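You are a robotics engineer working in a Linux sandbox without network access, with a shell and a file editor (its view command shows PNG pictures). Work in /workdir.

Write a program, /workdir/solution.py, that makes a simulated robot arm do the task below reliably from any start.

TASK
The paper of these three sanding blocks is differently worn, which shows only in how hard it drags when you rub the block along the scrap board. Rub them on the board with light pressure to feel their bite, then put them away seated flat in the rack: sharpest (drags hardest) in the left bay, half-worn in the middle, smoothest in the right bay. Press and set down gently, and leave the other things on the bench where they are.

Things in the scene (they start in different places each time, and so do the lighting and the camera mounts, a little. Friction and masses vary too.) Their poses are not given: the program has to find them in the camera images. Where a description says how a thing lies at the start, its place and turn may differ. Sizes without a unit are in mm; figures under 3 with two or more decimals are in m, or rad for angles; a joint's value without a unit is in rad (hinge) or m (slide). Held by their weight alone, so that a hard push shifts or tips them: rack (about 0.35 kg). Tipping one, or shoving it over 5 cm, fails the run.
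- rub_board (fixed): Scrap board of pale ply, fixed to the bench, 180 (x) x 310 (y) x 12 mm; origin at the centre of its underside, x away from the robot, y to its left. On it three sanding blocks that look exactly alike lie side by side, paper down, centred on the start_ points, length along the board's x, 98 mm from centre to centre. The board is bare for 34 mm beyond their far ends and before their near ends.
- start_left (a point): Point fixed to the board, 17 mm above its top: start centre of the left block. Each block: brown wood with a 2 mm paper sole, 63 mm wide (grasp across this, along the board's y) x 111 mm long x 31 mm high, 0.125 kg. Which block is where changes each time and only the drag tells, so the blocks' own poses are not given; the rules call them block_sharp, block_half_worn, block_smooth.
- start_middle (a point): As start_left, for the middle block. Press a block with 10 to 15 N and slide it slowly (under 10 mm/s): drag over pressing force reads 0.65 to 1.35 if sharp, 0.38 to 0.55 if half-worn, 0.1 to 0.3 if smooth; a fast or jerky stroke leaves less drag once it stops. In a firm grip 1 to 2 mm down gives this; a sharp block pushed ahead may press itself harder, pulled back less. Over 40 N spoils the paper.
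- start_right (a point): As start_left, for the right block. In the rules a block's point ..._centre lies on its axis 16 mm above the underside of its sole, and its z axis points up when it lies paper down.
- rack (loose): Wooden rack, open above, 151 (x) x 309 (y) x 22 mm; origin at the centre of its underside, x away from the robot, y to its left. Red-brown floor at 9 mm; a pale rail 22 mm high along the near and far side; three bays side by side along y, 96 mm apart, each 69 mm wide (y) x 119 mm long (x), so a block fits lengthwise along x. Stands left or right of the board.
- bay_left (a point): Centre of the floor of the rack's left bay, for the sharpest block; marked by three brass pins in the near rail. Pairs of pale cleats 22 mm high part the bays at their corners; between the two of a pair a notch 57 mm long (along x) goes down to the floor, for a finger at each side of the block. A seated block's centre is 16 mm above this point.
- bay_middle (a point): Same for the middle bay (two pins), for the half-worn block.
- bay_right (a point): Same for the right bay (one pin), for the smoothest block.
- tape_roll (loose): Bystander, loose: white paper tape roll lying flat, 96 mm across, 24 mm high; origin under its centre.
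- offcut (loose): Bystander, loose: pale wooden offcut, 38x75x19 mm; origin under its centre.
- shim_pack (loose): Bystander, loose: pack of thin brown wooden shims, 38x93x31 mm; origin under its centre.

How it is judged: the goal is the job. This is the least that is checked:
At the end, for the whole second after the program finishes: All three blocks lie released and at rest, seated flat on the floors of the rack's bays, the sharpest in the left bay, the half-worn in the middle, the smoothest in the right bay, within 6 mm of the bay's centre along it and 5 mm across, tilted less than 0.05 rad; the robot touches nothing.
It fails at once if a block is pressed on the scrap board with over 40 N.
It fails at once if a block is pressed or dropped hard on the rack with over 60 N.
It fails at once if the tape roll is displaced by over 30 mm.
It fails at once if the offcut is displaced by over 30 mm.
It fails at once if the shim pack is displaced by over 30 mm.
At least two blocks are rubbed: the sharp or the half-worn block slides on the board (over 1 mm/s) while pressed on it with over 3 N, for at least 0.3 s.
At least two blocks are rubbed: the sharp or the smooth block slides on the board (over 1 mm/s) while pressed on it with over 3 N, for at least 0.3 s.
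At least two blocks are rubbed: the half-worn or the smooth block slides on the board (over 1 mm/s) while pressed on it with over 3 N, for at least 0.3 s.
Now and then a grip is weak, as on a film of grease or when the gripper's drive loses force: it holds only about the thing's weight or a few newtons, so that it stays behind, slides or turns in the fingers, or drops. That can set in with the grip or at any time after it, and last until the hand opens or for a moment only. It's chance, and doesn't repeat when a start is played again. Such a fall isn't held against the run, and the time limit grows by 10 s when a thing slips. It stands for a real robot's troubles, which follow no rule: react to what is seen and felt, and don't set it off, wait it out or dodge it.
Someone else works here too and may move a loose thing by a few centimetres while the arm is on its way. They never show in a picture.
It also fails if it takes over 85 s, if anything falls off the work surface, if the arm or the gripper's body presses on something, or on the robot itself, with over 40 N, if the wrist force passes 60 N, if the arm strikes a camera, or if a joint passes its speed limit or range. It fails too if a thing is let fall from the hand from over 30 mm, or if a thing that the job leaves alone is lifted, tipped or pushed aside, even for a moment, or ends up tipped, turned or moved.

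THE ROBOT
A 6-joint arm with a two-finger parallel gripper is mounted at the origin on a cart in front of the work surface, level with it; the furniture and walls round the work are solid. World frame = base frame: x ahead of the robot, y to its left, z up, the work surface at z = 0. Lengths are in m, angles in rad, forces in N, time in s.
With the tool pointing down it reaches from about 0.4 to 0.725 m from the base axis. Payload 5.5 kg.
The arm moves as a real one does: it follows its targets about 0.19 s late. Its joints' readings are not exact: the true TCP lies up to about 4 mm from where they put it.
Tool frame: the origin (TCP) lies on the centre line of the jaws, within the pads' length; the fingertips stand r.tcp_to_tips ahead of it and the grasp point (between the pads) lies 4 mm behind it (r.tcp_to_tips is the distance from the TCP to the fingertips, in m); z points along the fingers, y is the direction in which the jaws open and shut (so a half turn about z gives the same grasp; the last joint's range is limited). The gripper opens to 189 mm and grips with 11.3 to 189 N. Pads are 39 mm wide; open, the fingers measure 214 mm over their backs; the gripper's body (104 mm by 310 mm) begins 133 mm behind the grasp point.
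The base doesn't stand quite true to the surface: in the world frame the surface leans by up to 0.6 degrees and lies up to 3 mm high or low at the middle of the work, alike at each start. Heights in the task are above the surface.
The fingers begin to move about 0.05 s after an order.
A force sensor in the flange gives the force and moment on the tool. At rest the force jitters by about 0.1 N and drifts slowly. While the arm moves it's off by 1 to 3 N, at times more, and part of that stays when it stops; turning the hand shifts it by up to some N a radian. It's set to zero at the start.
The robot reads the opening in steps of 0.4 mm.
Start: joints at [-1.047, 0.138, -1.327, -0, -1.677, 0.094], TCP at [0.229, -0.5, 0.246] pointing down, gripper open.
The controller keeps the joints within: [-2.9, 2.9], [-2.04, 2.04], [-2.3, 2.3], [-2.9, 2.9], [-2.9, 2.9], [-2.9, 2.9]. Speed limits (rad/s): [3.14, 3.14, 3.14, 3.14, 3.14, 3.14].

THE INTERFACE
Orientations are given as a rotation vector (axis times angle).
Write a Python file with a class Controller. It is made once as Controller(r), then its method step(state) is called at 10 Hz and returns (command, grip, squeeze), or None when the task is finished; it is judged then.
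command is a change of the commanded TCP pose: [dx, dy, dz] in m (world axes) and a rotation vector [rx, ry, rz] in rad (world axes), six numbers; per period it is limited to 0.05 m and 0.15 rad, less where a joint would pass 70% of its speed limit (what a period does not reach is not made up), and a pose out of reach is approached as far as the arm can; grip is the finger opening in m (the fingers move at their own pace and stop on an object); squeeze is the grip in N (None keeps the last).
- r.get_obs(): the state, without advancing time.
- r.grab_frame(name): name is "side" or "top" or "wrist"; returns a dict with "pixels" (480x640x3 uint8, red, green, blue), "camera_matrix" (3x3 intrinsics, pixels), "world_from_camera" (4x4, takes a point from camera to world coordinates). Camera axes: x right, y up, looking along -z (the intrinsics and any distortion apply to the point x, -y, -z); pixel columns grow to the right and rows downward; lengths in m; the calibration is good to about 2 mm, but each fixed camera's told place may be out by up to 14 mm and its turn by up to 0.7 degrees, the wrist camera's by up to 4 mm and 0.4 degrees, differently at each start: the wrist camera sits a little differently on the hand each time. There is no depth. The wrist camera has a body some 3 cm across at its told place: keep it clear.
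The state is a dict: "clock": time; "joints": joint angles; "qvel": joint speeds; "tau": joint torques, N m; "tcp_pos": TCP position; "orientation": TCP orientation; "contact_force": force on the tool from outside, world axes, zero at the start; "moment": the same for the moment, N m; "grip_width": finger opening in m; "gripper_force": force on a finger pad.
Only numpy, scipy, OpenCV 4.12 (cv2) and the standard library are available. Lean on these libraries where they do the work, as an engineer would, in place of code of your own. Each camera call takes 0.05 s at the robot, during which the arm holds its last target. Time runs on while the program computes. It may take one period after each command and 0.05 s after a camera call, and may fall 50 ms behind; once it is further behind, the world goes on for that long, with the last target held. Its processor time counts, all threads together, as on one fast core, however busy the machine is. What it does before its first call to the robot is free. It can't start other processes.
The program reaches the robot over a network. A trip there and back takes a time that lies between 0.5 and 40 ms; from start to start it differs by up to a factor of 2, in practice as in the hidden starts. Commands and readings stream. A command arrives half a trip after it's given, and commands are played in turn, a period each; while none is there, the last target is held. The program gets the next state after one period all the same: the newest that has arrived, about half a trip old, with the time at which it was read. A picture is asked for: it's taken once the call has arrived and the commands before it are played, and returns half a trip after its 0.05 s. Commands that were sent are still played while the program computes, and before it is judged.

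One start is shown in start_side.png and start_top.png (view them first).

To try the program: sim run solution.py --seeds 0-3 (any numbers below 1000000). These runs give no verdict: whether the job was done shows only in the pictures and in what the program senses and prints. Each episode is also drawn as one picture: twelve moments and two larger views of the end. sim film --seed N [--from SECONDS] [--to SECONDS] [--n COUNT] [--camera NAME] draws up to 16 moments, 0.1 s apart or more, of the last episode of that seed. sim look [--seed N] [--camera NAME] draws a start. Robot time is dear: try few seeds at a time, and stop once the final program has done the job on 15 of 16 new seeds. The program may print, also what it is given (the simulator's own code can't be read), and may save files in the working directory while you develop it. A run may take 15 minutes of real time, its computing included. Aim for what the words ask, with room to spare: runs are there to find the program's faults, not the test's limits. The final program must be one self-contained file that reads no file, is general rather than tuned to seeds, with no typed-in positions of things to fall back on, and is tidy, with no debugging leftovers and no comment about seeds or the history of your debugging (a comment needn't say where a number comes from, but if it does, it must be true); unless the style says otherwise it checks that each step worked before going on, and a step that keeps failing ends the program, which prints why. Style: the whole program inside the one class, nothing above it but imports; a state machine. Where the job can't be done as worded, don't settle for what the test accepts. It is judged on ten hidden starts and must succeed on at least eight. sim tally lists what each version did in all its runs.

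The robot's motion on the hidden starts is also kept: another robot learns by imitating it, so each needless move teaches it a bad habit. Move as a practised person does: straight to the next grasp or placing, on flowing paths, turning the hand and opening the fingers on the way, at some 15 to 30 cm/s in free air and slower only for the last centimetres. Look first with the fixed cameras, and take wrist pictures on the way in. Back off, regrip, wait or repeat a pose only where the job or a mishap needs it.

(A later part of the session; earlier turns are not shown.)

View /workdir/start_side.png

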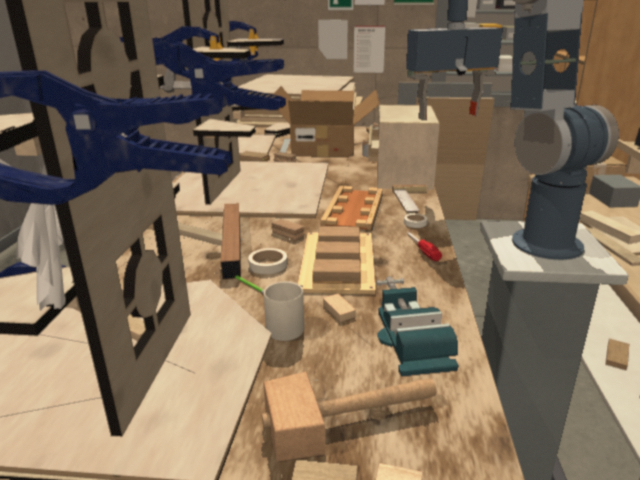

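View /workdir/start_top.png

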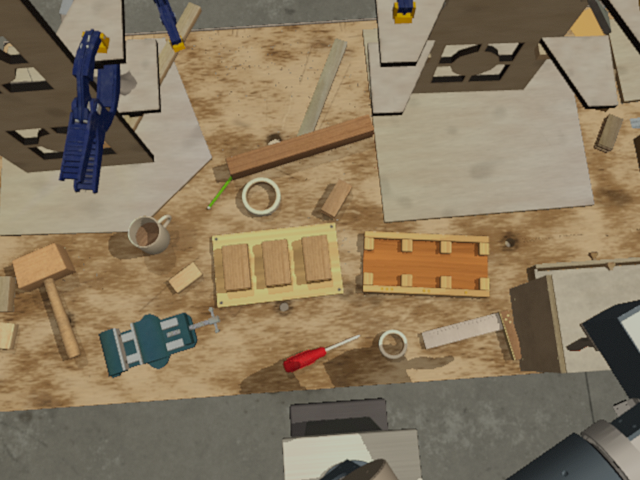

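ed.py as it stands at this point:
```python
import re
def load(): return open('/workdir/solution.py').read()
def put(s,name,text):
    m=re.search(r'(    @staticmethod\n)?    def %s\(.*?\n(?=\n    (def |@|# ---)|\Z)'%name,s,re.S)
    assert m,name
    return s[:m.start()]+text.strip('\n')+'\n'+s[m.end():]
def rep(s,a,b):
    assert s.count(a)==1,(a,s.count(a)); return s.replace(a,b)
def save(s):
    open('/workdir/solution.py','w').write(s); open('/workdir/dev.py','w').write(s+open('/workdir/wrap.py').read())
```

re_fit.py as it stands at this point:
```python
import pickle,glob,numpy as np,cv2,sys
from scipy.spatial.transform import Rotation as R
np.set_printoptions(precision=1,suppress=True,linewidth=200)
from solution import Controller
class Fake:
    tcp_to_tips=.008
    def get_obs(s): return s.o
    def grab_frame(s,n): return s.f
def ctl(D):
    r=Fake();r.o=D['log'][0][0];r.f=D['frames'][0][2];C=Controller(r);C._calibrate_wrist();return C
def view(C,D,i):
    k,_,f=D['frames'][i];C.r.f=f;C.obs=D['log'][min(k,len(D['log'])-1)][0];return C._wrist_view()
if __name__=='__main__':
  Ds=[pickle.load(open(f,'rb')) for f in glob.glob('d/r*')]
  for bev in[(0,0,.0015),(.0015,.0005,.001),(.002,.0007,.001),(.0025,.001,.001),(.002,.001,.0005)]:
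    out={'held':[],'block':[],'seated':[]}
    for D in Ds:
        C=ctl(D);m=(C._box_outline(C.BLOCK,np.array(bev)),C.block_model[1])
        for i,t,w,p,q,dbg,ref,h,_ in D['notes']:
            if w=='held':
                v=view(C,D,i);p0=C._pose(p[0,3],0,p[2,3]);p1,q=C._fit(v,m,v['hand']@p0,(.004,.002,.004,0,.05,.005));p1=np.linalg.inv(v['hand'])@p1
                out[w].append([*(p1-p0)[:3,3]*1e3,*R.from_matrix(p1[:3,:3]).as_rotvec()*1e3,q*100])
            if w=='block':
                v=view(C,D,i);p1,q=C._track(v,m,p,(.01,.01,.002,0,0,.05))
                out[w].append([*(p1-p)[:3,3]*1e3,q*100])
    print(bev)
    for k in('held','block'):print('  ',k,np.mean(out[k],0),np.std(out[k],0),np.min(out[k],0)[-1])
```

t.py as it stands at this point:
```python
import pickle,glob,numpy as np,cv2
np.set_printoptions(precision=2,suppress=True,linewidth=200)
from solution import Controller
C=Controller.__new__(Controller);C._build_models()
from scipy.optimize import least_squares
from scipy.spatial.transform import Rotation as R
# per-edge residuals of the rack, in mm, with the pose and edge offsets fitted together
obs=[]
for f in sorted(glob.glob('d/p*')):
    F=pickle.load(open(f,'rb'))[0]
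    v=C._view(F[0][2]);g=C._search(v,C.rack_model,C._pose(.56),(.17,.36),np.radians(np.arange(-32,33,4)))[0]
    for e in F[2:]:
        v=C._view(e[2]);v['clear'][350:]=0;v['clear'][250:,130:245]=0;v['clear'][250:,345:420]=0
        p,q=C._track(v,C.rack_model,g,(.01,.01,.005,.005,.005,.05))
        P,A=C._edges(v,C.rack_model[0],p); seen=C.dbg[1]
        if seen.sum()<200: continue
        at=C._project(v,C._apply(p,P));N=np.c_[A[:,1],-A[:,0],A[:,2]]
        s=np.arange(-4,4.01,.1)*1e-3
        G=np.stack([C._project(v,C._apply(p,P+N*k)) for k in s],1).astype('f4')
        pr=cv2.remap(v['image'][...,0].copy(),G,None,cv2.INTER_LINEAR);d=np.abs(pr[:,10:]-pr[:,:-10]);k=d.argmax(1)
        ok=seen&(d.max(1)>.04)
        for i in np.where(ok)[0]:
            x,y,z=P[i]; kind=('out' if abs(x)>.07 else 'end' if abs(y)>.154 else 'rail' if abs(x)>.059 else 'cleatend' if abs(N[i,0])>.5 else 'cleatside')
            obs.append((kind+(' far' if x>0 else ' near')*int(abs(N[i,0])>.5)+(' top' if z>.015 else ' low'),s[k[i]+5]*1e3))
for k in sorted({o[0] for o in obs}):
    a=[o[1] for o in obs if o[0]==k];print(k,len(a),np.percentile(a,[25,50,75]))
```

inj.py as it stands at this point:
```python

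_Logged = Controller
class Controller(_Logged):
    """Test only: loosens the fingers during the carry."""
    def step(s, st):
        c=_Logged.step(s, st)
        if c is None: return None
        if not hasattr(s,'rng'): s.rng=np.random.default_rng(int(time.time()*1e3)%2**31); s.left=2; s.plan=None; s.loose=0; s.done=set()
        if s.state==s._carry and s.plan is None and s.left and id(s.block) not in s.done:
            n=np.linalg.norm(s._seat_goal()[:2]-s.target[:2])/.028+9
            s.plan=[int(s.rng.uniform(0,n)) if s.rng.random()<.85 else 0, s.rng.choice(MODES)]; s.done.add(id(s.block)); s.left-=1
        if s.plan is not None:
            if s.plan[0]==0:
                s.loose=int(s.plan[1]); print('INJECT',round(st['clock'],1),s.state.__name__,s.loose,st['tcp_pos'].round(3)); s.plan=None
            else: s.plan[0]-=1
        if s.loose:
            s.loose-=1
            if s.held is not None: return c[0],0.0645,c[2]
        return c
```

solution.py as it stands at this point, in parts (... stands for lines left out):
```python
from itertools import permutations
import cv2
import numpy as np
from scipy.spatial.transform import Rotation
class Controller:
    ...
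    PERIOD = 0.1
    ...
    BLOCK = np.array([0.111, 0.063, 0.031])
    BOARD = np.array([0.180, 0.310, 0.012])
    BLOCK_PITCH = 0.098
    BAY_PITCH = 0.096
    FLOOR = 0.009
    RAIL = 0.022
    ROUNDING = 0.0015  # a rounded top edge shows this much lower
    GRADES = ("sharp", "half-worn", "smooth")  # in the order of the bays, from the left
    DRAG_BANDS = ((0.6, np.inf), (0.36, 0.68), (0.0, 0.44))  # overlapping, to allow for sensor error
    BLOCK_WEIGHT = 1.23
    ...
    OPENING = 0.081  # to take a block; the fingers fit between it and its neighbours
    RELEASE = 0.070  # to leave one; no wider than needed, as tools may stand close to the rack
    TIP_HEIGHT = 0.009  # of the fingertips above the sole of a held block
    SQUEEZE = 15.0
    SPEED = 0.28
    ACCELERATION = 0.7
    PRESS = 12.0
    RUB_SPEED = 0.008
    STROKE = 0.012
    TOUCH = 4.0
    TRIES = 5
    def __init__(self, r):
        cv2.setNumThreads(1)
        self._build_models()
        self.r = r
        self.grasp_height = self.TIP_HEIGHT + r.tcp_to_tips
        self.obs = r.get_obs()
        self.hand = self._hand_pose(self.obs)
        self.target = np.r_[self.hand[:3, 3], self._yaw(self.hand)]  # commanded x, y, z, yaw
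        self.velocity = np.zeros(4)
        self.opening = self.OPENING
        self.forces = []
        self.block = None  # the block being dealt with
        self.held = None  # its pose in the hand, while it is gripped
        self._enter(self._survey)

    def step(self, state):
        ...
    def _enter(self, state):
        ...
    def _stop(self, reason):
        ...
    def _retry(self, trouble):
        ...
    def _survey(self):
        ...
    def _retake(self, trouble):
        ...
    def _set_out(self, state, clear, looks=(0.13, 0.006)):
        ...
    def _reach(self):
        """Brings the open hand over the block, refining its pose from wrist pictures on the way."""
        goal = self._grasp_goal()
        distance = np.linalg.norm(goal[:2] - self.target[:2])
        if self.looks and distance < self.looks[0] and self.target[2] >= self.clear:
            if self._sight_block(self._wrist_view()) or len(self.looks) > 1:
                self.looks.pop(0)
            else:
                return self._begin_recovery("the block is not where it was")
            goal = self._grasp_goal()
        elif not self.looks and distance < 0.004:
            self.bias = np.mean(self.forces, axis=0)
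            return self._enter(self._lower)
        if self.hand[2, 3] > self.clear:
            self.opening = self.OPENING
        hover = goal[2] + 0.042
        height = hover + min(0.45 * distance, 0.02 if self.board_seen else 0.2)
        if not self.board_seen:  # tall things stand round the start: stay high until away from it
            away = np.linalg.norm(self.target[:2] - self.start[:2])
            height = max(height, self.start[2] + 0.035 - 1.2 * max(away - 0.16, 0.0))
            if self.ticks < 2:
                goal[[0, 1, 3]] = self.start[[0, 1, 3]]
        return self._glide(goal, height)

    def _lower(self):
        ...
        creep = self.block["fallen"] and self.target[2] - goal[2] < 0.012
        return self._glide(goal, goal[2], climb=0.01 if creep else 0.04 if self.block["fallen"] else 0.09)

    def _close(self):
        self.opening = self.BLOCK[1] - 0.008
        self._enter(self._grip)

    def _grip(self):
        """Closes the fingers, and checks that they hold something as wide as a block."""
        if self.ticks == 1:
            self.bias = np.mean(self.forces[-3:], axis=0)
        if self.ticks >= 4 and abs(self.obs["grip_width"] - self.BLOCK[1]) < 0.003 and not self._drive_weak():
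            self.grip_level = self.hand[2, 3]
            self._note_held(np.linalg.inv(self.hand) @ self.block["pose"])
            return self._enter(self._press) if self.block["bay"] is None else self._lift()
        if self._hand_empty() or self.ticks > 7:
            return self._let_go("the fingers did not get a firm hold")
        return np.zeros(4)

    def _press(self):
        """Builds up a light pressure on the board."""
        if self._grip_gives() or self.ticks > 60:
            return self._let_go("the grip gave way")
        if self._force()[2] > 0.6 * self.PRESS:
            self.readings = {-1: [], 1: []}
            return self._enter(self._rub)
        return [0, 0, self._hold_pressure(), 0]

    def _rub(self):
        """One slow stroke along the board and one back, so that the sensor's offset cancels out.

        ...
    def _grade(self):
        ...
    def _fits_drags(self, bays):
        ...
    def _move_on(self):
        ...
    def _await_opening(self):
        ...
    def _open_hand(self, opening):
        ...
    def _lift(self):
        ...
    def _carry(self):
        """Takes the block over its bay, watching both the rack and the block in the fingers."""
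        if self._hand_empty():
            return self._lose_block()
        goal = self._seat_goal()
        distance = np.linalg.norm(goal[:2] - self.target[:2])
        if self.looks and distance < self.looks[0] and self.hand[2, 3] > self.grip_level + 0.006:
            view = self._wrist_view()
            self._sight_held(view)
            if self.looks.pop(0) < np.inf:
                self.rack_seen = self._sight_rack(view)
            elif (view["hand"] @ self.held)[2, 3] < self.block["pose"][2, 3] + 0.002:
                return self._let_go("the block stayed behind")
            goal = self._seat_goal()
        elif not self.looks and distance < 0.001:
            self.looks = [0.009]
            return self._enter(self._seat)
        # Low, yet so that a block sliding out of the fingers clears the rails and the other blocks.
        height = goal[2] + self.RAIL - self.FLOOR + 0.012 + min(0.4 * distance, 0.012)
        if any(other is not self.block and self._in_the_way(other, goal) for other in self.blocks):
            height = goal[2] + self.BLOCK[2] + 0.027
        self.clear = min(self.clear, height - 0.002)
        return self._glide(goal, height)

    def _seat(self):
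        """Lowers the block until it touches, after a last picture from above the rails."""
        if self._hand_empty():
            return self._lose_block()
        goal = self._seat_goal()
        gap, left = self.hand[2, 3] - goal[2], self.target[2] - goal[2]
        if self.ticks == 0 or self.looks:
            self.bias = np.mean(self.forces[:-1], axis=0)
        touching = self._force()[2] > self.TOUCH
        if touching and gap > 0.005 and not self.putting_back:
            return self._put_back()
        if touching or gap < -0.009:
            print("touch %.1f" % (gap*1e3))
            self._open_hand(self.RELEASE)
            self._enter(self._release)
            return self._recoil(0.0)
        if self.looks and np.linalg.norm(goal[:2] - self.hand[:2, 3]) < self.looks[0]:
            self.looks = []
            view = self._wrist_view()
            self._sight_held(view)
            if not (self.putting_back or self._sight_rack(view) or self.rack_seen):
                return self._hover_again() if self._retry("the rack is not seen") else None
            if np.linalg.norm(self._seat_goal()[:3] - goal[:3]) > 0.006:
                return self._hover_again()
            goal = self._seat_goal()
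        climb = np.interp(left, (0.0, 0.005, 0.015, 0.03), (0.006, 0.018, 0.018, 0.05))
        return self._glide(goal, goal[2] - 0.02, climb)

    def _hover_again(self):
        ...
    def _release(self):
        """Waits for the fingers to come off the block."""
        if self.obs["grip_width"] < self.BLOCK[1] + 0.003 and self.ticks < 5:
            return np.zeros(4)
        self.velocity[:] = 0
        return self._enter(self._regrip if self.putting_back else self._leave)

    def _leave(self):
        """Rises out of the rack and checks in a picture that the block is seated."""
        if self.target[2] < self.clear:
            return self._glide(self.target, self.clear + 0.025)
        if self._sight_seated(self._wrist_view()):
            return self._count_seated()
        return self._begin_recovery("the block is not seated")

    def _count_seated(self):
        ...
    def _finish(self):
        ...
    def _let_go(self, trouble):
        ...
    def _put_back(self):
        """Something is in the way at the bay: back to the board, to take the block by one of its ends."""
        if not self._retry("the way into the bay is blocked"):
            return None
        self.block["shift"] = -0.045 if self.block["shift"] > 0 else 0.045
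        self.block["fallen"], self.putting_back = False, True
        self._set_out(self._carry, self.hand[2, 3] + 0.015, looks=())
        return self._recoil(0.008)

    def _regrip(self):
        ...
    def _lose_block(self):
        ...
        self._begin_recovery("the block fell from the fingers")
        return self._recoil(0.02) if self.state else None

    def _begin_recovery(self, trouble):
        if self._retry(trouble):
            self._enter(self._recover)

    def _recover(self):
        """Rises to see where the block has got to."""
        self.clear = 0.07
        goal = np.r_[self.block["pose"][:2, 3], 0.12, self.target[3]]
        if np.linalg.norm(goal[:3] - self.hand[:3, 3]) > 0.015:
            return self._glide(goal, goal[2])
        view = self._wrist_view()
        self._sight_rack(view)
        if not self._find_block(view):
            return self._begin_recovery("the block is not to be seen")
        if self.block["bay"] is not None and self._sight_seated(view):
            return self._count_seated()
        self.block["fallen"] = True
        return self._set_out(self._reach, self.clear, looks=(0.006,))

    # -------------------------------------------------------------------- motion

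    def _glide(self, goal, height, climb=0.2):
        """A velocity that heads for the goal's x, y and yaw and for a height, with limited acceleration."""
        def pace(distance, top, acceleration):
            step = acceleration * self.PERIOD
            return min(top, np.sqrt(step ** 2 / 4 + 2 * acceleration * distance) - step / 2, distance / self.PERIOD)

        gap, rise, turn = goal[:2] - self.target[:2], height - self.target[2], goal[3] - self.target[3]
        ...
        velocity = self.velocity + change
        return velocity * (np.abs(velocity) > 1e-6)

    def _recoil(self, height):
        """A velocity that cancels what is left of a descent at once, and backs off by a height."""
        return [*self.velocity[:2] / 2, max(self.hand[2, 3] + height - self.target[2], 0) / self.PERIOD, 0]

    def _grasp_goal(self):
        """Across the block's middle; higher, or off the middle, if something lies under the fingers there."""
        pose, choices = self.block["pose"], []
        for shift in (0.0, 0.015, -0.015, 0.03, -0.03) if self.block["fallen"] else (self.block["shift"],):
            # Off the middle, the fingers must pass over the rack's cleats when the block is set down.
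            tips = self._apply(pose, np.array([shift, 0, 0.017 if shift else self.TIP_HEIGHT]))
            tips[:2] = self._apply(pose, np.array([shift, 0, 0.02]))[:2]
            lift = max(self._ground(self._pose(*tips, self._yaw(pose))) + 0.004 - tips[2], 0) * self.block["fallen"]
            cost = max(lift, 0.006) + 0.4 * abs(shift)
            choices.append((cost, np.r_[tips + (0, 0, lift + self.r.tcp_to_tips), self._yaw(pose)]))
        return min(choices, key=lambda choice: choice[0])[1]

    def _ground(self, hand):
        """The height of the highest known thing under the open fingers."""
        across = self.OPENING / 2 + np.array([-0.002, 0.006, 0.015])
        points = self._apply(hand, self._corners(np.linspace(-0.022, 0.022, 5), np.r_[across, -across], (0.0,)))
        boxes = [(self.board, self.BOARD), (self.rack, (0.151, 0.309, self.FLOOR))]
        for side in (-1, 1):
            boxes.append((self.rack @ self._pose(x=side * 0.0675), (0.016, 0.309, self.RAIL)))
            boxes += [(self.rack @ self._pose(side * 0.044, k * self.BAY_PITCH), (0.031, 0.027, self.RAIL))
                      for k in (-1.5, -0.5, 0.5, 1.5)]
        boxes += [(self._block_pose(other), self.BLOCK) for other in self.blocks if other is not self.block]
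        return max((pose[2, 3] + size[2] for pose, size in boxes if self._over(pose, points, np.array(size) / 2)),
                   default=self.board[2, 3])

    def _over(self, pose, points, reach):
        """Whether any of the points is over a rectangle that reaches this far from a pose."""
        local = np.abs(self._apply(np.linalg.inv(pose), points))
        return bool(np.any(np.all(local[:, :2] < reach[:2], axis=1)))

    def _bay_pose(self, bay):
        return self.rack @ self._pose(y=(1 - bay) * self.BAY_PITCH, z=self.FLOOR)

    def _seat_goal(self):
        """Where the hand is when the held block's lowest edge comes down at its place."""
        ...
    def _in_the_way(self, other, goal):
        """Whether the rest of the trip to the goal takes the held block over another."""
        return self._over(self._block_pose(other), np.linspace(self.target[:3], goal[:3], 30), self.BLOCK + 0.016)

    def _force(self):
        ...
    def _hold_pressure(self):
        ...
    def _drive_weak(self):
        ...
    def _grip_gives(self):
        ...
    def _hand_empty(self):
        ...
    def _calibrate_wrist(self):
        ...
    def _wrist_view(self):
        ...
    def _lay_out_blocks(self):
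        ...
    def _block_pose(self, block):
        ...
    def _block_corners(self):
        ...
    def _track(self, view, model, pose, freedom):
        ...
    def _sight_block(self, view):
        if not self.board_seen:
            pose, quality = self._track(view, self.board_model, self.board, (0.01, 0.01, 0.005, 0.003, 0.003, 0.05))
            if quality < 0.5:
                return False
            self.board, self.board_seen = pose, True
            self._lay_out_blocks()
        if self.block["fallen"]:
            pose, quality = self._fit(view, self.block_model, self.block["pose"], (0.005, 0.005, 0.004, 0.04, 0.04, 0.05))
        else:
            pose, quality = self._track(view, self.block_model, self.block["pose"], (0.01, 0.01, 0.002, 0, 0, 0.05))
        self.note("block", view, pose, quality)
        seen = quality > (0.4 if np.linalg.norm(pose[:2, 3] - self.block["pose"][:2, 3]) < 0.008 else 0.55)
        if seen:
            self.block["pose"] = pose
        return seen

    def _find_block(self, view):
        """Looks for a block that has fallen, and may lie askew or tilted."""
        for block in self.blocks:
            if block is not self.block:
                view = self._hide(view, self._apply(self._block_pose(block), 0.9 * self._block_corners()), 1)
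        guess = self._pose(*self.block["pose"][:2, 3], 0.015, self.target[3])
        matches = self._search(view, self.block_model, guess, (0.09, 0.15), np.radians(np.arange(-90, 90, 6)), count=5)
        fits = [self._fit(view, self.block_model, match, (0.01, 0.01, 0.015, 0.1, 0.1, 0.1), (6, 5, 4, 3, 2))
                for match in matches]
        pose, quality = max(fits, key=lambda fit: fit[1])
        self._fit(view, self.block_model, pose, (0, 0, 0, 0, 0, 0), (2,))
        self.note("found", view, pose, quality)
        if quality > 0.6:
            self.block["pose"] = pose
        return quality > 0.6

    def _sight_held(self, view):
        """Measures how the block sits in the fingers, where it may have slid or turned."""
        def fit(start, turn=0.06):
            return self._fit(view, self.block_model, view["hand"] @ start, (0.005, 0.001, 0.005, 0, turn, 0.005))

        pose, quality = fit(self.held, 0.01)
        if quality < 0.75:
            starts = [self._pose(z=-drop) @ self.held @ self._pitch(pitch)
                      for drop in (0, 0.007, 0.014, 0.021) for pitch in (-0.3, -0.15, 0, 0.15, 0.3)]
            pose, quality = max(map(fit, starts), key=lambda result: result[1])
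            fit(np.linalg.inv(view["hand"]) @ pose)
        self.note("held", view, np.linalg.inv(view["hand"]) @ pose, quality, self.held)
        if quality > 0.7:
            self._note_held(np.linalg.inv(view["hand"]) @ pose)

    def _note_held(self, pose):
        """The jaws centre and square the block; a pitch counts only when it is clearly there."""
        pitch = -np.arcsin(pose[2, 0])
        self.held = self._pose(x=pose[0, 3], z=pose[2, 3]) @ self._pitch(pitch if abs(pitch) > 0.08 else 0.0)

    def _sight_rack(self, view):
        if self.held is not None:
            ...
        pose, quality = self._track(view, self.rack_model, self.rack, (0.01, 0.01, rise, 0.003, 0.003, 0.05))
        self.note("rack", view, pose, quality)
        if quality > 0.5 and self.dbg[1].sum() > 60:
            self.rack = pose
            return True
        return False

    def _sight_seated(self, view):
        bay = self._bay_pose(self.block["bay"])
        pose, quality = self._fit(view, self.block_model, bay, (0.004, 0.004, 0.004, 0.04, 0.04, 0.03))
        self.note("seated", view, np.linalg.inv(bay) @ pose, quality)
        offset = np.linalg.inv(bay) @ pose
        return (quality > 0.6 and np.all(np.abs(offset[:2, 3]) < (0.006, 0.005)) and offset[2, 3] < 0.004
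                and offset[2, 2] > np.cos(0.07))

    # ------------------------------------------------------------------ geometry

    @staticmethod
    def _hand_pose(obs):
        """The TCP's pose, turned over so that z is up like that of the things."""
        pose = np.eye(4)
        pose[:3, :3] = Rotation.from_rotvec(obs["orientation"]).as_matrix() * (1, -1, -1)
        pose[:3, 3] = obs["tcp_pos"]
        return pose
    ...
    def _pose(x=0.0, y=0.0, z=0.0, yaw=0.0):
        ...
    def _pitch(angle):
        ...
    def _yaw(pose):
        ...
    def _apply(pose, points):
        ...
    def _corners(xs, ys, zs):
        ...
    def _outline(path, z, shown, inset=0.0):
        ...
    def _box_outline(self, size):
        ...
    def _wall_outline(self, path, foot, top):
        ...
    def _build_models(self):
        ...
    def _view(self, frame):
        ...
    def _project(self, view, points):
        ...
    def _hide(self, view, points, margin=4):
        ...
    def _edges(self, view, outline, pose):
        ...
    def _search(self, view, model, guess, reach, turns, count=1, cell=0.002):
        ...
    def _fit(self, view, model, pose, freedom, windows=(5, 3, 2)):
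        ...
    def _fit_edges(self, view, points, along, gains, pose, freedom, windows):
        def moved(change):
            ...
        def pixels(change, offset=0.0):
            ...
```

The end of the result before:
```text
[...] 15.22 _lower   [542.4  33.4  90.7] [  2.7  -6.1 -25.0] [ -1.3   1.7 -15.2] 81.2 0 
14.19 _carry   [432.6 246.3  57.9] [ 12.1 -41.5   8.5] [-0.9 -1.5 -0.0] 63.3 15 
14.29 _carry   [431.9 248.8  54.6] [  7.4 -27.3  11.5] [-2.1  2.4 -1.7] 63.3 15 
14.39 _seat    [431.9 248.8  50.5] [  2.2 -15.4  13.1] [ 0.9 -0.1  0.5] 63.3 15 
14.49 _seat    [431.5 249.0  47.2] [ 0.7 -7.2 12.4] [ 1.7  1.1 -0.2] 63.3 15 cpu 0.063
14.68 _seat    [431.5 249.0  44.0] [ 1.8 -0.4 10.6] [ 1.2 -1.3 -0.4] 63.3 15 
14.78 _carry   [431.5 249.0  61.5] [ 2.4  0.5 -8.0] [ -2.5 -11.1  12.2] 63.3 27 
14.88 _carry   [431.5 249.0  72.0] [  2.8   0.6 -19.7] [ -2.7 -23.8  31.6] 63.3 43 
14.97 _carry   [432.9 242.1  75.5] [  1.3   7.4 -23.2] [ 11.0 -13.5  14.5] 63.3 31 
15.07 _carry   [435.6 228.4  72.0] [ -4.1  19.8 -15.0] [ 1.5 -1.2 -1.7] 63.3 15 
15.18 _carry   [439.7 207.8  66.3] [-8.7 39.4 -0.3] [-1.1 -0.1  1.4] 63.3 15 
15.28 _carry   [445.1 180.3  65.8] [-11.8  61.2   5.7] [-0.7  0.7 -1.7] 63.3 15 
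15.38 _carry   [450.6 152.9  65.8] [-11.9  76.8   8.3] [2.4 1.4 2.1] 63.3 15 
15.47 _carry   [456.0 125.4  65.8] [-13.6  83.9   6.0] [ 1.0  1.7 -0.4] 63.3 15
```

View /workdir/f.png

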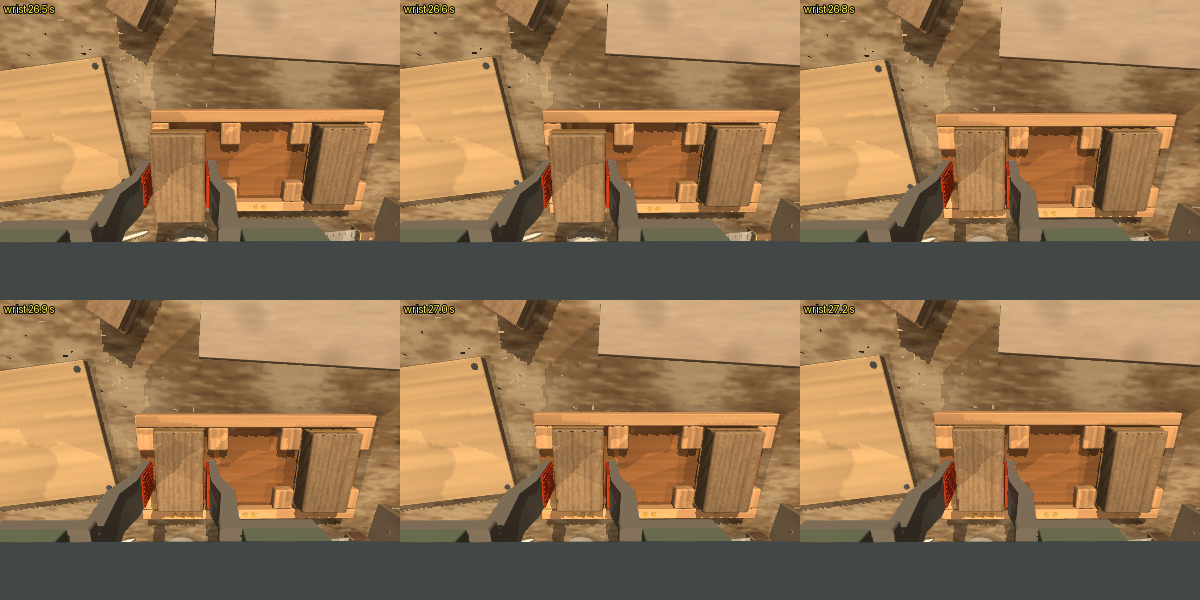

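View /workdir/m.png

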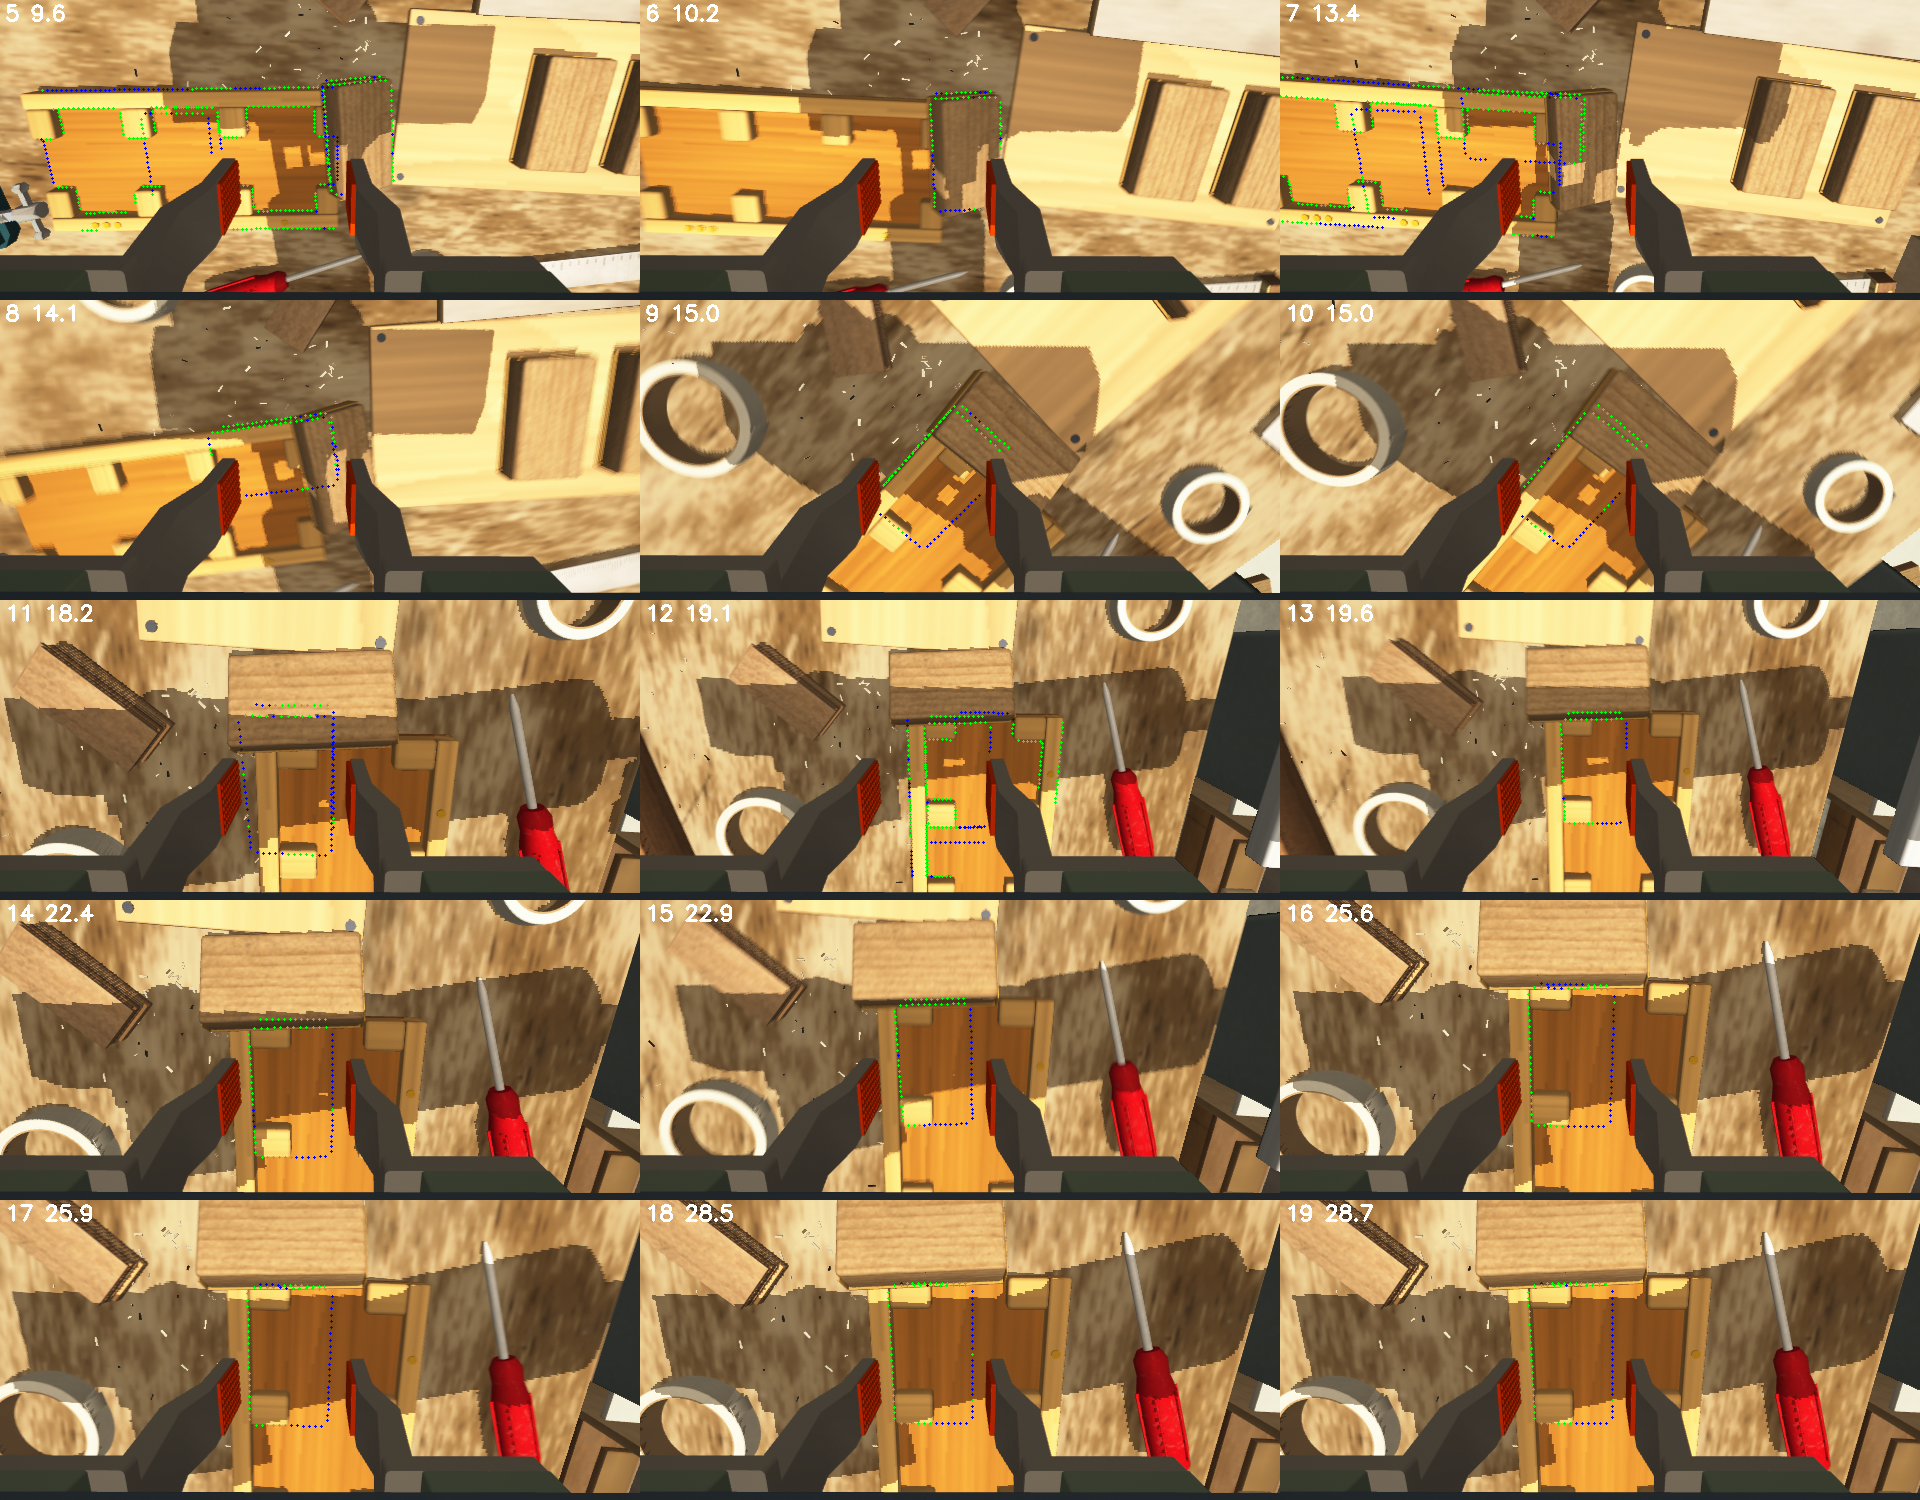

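```bash
cd /workdir; cp d/r27897.pkl keep26.pkl; python3 - <<'E'
from ed import *
s=load()
s=rep(s,"from scipy.spatial","from scipy.optimize import linprog\nfrom scipy.spatial")
s=put(s,'_grasp_goal','''
    def _grasp_goal(self):
        """Where to grip: for a fallen block, where the fingers get deepest without landing on anything."""
        pose, fallen, choices = self.block["pose"], self.block["fallen"], []
        across = self.OPENING / 2 + np.array([-0.002, 0.006, 0.015])
        footprint = self._corners(np.linspace(-0.022, 0.022, 5), np.r_[across, -across], (0.0,))
        for shift in (0.0, 0.015, -0.015, 0.03, -0.03, 0.045, -0.045) if fallen else (self.block["shift"],):
            x, y, _ = self._apply(pose, np.array([shift, 0, self.BLOCK[2] / 2]))
            # Off the middle, the fingers must stay above the rack's cleats when the block is set down.
            tips = self._apply(pose, np.array([shift, 0, 0.017 if shift else self.TIP_HEIGHT]))[2]
            if fallen:
                tips = max(tips, self._ground(self._apply(self._pose(x, y, 0, self._yaw(pose)), footprint)).max() + 0.004)
            sides = self._apply(pose, self._corners((shift,), self.BLOCK[1] * np.array([-0.5, 0.5]), self.BLOCK[2:]))
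            hold = min(sides[:, 2].min() - tips, 0.014)
            choices.append((hold - 0.1 * abs(shift), np.array([x, y, tips + self.r.tcp_to_tips, self._yaw(pose)])))
        return max(choices, key=lambda choice: choice[0])[1]
''')
s=put(s,'_ground','''
    def _ground(self, points):
        """For each point, the height of the highest known thing under it, apart from the present block."""
        boxes = [(self.board, self.BOARD), (self.rack, (0.151, 0.309, self.FLOOR))]
        for side in (-1, 1):
            boxes.append((self.rack @ self._pose(x=side * 0.0675), (0.016, 0.309, self.RAIL)))
            boxes += [(self.rack @ self._pose(side * 0.044, y), (0.031, width, self.RAIL))
                      for y, width in ((-0.1425, 0.024), (-0.048, 0.027), (0.048, 0.027), (0.1425, 0.024))]
        boxes += [(self._block_pose(other), self.BLOCK) for other in self.blocks if other is not self.block]
        bench = self.rack[2, 3]
        return np.max([np.where(self._over(pose, points, np.array(size) / 2), pose[2, 3] + size[2], bench)
                       for pose, size in boxes], axis=0)

    def _rest_pose(self, pose):
        """How a block whose top is seen at this pose lies on the known things: as low as they let it."""
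        top = self._apply(pose, np.array([0, 0, self.BLOCK[2]]))
        sole = self._corners(np.linspace(-0.052, 0.052, 14), np.linspace(-0.028, 0.028, 9), (0.0,))
        heading = self._pose(yaw=self._yaw(pose))
        for _ in range(2):
            plane = linprog([0, 0, 1], -np.c_[sole[:, :2], np.ones(len(sole))], -self._ground(self._apply(pose, sole)),
                            bounds=[(-0.6, 0.6), (-0.6, 0.6), (None, None)]).x
            pose = heading.copy()
            pose[:3, :3] = heading[:3, :3] @ Rotation.from_rotvec(np.arctan([plane[1], -plane[0], 0])).as_matrix()
            pose[:3, 3] = *(top - self.BLOCK[2] * pose[:3, 2])[:2], plane[2]
        return pose
''')
s=put(s,'_over','''
    def _over(self, pose, points, reach):
        """Which points are over a rectangle that reaches this far from a pose."""
        return np.all(np.abs(self._apply(np.linalg.inv(pose), points))[:, :2] < reach[:2], axis=1)
''')
s=rep(s,'''        return self._over(self._block_pose(other), np.linspace(self.target[:3], goal[:3], 30), self.BLOCK + 0.016)''',
'''        path = np.linspace(self.target[:3], goal[:3], 30)
        return self._over(self._block_pose(other), path, self.BLOCK + 0.016).any()''')
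s=put(s,'_find_block','''
    def _find_block(self, view):
        """Looks for a block that has fallen, and may lie askew or tilted."""
        for block in self.blocks:
            if block is not self.block:
                view = self._hide(view, self._apply(self._block_pose(block), 0.9 * self._block_corners()), 1)
        guess = self._pose(*self.block["pose"][:2, 3], 0.012, self.target[3])
        found = []
        for pose in self._search(view, self.block_model, guess, (0.08, 0.14), np.radians(np.arange(-90, 90, 7.5)), 8):
            if self._wood_share(view, pose) > 0.5:
                for windows in ((8, 6, 4), (5, 3, 2)):
                    pose, quality = self._fit(view, self.block_model, self._rest_pose(pose), self.TILTED, windows)
                found.append((quality * self._wood_share(view, pose), pose))
        score, pose = max(found, key=lambda item: item[0], default=(0.0, None))
        if pose is not None:
            self._fit(view, self.block_model, pose, (0, 0, 0, 0, 0, 0), (2,))
            self.note("found", view, pose, score)
        if score > 0.5:
            self.block["pose"] = pose
        return score > 0.5

    def _top_colours(self, view, pose):
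        """The colour ratios at points spread over the unhidden part of a block's top."""
        points = self._corners(np.linspace(-0.048, 0.048, 12), np.linspace(-0.025, 0.025, 7), self.BLOCK[2:])
        at = self._project(view, self._apply(pose, points))[None].astype(np.float32)
        colours = cv2.remap(view["image"], at, None, cv2.INTER_LINEAR)[0, :, :2]
        return colours[cv2.remap(view["clear"], at, None, cv2.INTER_NEAREST)[0] > 0]

    def _wood_share(self, view, pose):
        """How much of a supposed block's top has the colour of the blocks."""
        colours = self._top_colours(view, pose)
        return np.sum(np.all(np.abs(colours - self.wood) < (0.1, 0.2), axis=1)) / max(len(colours), 40)
''')
s=rep(s,"(0.005, 0.005, 0.004, 0.04, 0.04, 0.05))\n        else","self.TILTED)\n        else")
s=rep(s,"    TRIES = 5\n","    TRIES = 5\n\n    # Spread allowed in a fit: x, y, z, roll, pitch, yaw.\n    TILTED = (0.008, 0.008, 0.003, 0.04, 0.04, 0.1)\n")
s=rep(s,'''        if seen:
            self.block["pose"] = pose
''','''        if seen:
            self.block["pose"] = pose
            if self.wood is None:
                self.wood = np.median(self._top_colours(view, pose), axis=0)
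''')
s=rep(s,"        self.block = None  #","        self.wood = None  # the blocks' colour in the wrist camera\n        self.block = None  #")
s=put(s,'_recover','''
    def _recover(self):
        """Rises, with the fingers wide open and out of the picture, to see where the block has got to."""
        self.clear = 0.07
        goal = np.r_[self.block["pose"][:2, 3], 0.12, self.target[3]]
        if self.hand[2, 3] > self.clear:
            self.opening = 0.18
        if np.linalg.norm(goal[:3] - self.hand[:3, 3]) > 0.005 or self.obs["grip_width"] < 0.175:
            return self._glide(goal, goal[2]) if self.ticks < 40 else self._stop("Giving up: the arm is stuck.")
        view = self._wrist_view()
        self._sight_rack(view)
        if not self._find_block(view):
            return self._begin_recovery("the block is not to be seen")
        if self.block["bay"] is not None and self._in_bay(self.block["pose"]):
            return self._count_seated()
        self.block["fallen"] = True
        self.opening = self.OPENING
        return self._set_out(self._reach, self.clear, looks=(0.006,))
''')
s=put(s,'_sight_seated','''
    def _sight_seated(self, view):
        bay = self._bay_pose(self.block["bay"])
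        pose, quality = self._fit(view, self.block_model, bay, (0.004, 0.004, 0.004, 0.04, 0.04, 0.03))
        self.note("seated", view, np.linalg.inv(bay) @ pose, quality)
        return quality > 0.6 and self._in_bay(pose)

    def _in_bay(self, pose):
        offset = np.linalg.inv(self._bay_pose(self.block["bay"])) @ pose
        return (np.all(np.abs(offset[:2, 3]) < (0.006, 0.005)) and offset[2, 3] < 0.004
                and offset[2, 2] > np.cos(0.07) and abs(offset[1, 0]) < 0.07)
''')
s=rep(s,'''        if self.looks and distance < self.looks[0] and self.target[2] >= self.clear:
''','''        turned = abs(goal[3] - self._yaw(self.hand)) < 0.15
        if self.looks and distance < self.looks[0] and self.target[2] >= self.clear and (turned or self.looks[1:]):
''')
s=put(s,'_grip','''
    def _grip(self):
        """Closes the fingers, and checks that they hold something as wide as a block."""
        if self.ticks == 1:
            self.bias = np.mean(self.forces[-3:], axis=0)
        spare = self.obs["grip_width"] - self.BLOCK[1]
        if self.ticks >= 4 and -0.0015 < spare < (0.009 if self.block["fallen"] else 0.002) and not self._drive_weak():
            self.grip_level = self.hand[2, 3]
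            held = np.linalg.inv(self.hand) @ self.block["pose"]
            self._note_held(held)
            if self.block["bay"] is None:
                return self._enter(self._press)
            if spare > 0.002:  # pinched by its edges: it is laid flat on the board first
                self.held = held
            return self._lift(putting_back=spare > 0.002)
        if self._hand_empty() or self.ticks > 7:
            return self._let_go("the fingers did not get a firm hold")
        return np.zeros(4)
''')
s=put(s,'_lift','''
    def _lift(self, putting_back=False):
        self.rack_seen, self.putting_back = False, putting_back
        self._set_out(self._carry, self.target[2] + 0.022, looks=() if putting_back else (np.inf, 0.08))
''')
s=rep(s,'''        self.block["fallen"], self.putting_back = False, True
''','''        self.putting_back = True
''')
s=rep(s,'''        elif not self.looks and distance < 0.001:
            self.looks = [0.009]''','''        elif not self.looks and distance < 0.001 and abs(goal[3] - self.target[3]) < 0.01:
            self.looks = [] if self.putting_back else [0.009]''')
s=rep(s,"(self.putting_back or self._sight_rack(view) or self.rack_seen)","(self._sight_rack(view) or self.rack_seen)")
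s=rep(s,'''        if self.ticks == 0 or self.looks:''','''        if self.ticks < 3:''')
s=rep(s,'''        return self._enter(self._regrip if self.putting_back else self._leave)''','''        if not self.putting_back:
            return self._enter(self._leave)
        self.block["pose"], self.block["fallen"] = self.board @ self.block["start"], False
        return self._enter(self._regrip)''')
save(s)
E
cat > t.py <<'E'
from re_fit import *
import time
D=pickle.load(open('keep26.pkl','rb'));C=ctl(D)
C.note=lambda *a:print(a[0],a[2][:3,3]*1e3,R.from_matrix(a[2][:3,:3]).as_rotvec()*1e3,a[3])
C._survey.__func__
C.r.f=D['frames'][1][2]
class F2:
    tcp_to_tips=.008
    def grab_frame(s,n): return D['frames'][0 if n=='wrist' else 1][2]
r=C.r;C.r=F2();C._survey();C.r=r
C._sight_block(view(C,D,2));C._sight_block(view(C,D,3));print(C.wood*100)
I=[]
for i in(5,7,12):
    v=view(C,D,i);C.target[:]=*v['hand'][:3,3],C._yaw(v['hand']);C.block['pose']=C._pose(*v['hand'][:3,3]);C._sight_rack(v)
    t=time.process_time();print(C._find_block(v),time.process_time()-t);C.block['fallen']=True;print(C._grasp_goal()*1e3)
    im=D['frames'][i][2]['pixels'][...,::-1].copy()
    for p,s,g in zip(*C.dbg):
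        if s: cv2.circle(im,tuple(p.round().astype(int)),1,(0,255,0) if g else (255,0,0),-1)
    I.append(cv2.resize(im[100:350,200:450],None,fx=2.5,fy=2.5))
cv2.imwrite('m.png',np.hstack(I))
E
OMP_NUM_THREADS=1 python3 t.py
```

View /workdir/m.png

```text
block [ 566.2 -118.    14.2] [ 0.   0.  14.7] 0.6111111111111112
block [ 566.  -121.1   12.8] [ 0.  -0.   4.4] 0.9705882352941176
[ 27.5 -45. ]
rack [490.  148.5   4.6] [ 2.  -0.2 68.6] 0.7404580152671756
found [529.2  -9.8  22.5] [502.6  52.2 188.8] 0.43333333333333335
False 0.2197914270000001
[516.4  34.  138.3   0. ]
rack [490.2 148.1   5.9] [ 1.1 -0.1 68.2] 0.7296137339055794
found [530.5 -22.8  19.8] [303.4  -7.6 158.3] 0.7450980392156863
True 0.16284513599999983
[530.8 -27.4  39.8 154.8]
rack [489.3 151.7   4.9] [ 0.6 -0.2 51.5] 0.8
found [529.9 -22.7  15.6] [  -35.1   539.1 -2967.3] 0.6
True 0.20059490600000007
[  530.6   -28.1    38.8 -3013.9]
```

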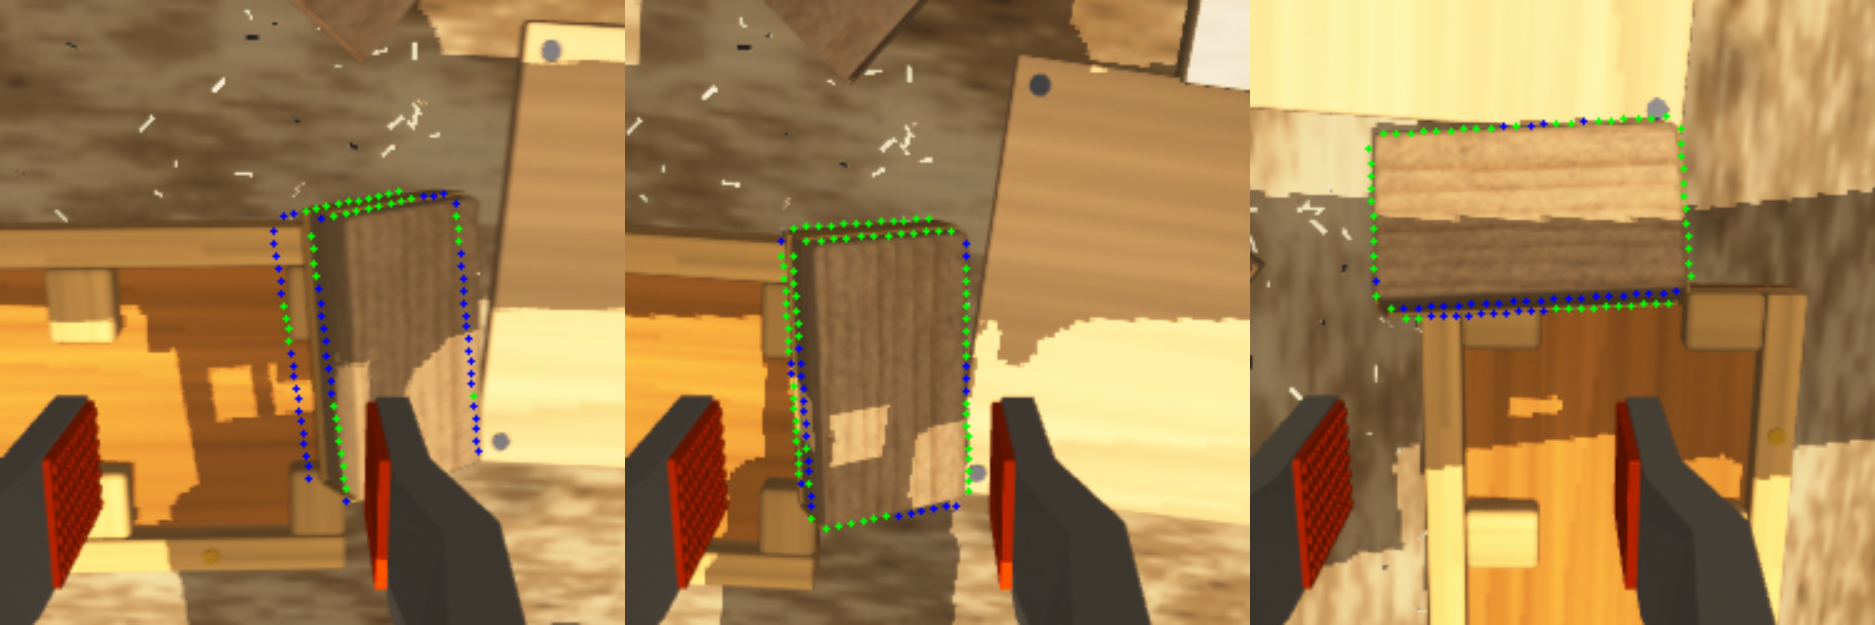

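```bash
cd /workdir; python3 - <<'E'
from ed import *
s=load()
a=s.index('        guess = self._pose(*self.block["pose"][:2, 3], 0.012');b=s.index("        score, pose = max(found")
s=s[:a]+'''        guess = self._pose(*self.block["pose"][:2, 3], 0.012, self._yaw(self.rack))
        matches = self._search(view, self.block_model, guess, (0.08, 0.14), np.radians(np.arange(-90, 90, 7.5)), 8)
        found = []
        for match in [match for match in matches if self._wood_share(view, match) > 0.5][:3]:
            for aside in (0.0, -0.005, 0.005, -0.01, 0.01):  # a few millimetres decide what it leans on
                start = self._rest_pose(match @ self._pose(y=aside))
                pose, quality = self._fit(view, self.block_model, start, self.TILTED, (6, 4, 3, 2))
                found.append((quality * self._wood_share(view, pose), pose))
'''+s[b:]
a=s.index("            if fallen:\n                tips");b=s.index("            hold = min(")
s=s[:a]+'''            sides = self._apply(pose, self._corners((shift,), self.BLOCK[1] * np.array([-0.5, 0.5]), self.BLOCK[2:]))
            if fallen:
                ground = self._ground(self._apply(self._pose(x, y, 0, self._yaw(pose)), footprint)).max()
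                tips = max(min(tips, sides[:, 2].min() - 0.014), ground + 0.004)
'''+s[b:]
save(s)
E
OMP_NUM_THREADS=1 python3 t.py; sed -i 's/int(s.rng.uniform(0,n)) if s.rng.random()<.85 else 0/int(s.rng.uniform(5,n))/' inj.py;  (cat dev.py inj.py; echo "MODES=[1,2]") > devi.py; sim run devi.py --seeds 25-29 | grep -v drawn
```

```text
block [ 566.2 -118.    14.2] [ 0.   0.  14.7] 0.6111111111111112
block [ 566.  -121.1   12.8] [ 0.  -0.   4.4] 0.9705882352941176
[ 27.5 -45. ]
rack [490.  148.5   4.6] [ 2.  -0.2 68.6] 0.7404580152671756
found [531.5 -18.9  18.1] [317.9  -5.8 147.9] 0.7111111111111111
True 0.141061651
[502.1 -28.   30.9 144.6]
rack [490.2 148.1   5.9] [ 1.1 -0.1 68.2] 0.7296137339055794
found [528.9 -21.8  15.4] [413.4  33.3 151.3] 0.7549019607843137
True 0.15816236100000003
[500.2 -32.6  26.9 153.8]
rack [489.3 151.7   4.9] [ 0.6 -0.2 51.5] 0.8
found [530.8 -29.1   9.6] [12.8 -4.1 92.4] 0.8555555555555555
True 0.1861624799999999
[500.8 -32.1  34.1  92.4]
seed 25: ran (51.58 s, 0.39 s of it while the program computed)
  peaks (forces smoothed over 0.04 s; joint_speed as a share of its limit): {'wrist_N': 20.59, 'joint_speed': 0.2}
  printed:
    7.9 s: drag 0.32.
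    INJECT 9.5 _carry 2 [ 0.523 -0.184  0.068]
    10.0 s: the block fell from the fingers; trying again.
    touch -6.4
    touch -9.6
    26.4 s: the smooth block is in its bay.
    33.1 s: drag 0.80.
    INJECT 35.0 _seat 1 [ 0.508 -0.104  0.063]
    35.4 s: the block fell from the fingers; trying again.
    36.3 s: the sharp block is in its bay.
    40.0 s: the fingers did not get a firm hold; trying again.
    44.3 s: drag 0.57.
    touch -3.2
    49.8 s: the half-worn block is in its bay.
    All three blocks are in their bays.
    log 46856
seed 26: ran (42.91 s, 0.45 s of it while the program computed)
  peaks (forces smoothed over 0.04 s; joint_speed as a share of its limit): {'wrist_N': 22.37, 'joint_speed': 0.18}
  printed:
    7.3 s: drag 0.49.
    INJECT 9.2 _seat 1 [0.488 0.136 0.067]
    9.6 s: the block fell from the fingers; trying again.
    10.3 s: the half-worn block is in its bay.
    17.2 s: drag 0.82.
    INJECT 19.1 _carry 2 [0.512 0.094 0.095]
    19.5 s: the block fell from the fingers; trying again.
    touch -9.0
    28.9 s: the sharp block is in its bay.
    36.2 s: drag 0.32.
    touch -2.5
    41.1 s: the smooth block is in its bay.
    All three blocks are in their bays.
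    log 27897
seed 27: ran (65.02 s, 0.61 s of it while the program computed)
  peaks (forces smoothed over 0.04 s; joint_speed as a share of its limit): {'wrist_N': 19.73, 'joint_speed': 0.18}; upsets: ['rack was moved 32 mm at 2.8 s']
  printed:
    7.5 s: drag 0.30.
    INJECT 8.6 _carry 2 [ 0.555 -0.024  0.067]
    9.0 s: the block fell from the fingers; trying again.
    touch 4.6
    touch -2.9
    22.2 s: the smooth block is in its bay.
    28.5 s: drag 0.47.
    INJECT 29.5 _carry 1 [ 0.562 -0.138  0.093]
    29.8 s: the block fell from the fingers; trying again.
    touch -6.5
    39.3 s: the half-worn block is in its bay.
    46.1 s: drag 0.72.
    49.6 s: the way into the bay is blocked; trying again.
    touch 2.6
    touch -2.8
    61.9 s: the block is not seated; trying again.
    62.9 s: the sharp block is in its bay.
    All three blocks are in their bays.
    log 98216
seed 28: stopped at 9.59 s: the force at the wrist passed 60 N (9.59 s, 0.14 s of it while the program computed)
  peaks (forces smoothed over 0.04 s; joint_speed as a share of its limit): {'wrist_N': 60.46, 'joint_speed': 0.43}
  printed:
    7.9 s: drag 0.76.
    INJECT 9.1 _carry 2 [ 0.52  -0.033  0.066]
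    9.5 s: the block fell from the fingers; trying again.
seed 29: stopped at 25.38 s: the force at the wrist passed 60 N (25.38 s, 0.41 s of it while the program computed)
  peaks (forces smoothed over 0.04 s; joint_speed as a share of its limit): {'wrist_N': 62.64, 'joint_speed': 0.2}
  printed:
    7.9 s: drag 0.81.
    INJECT 9.0 _carry 1 [ 0.535 -0.038  0.065]
    9.3 s: the block fell from the fingers; trying again.
    13.7 s: the fingers did not get a firm hold; trying again.
    16.9 s: the block fell from the fingers; trying again.
    touch 1.5
    HIGH 25.3417 _reach [-20.42653622   9.54887882  64.45574093] [0.57732056 0.03145065 0.08543248]
5 run
```

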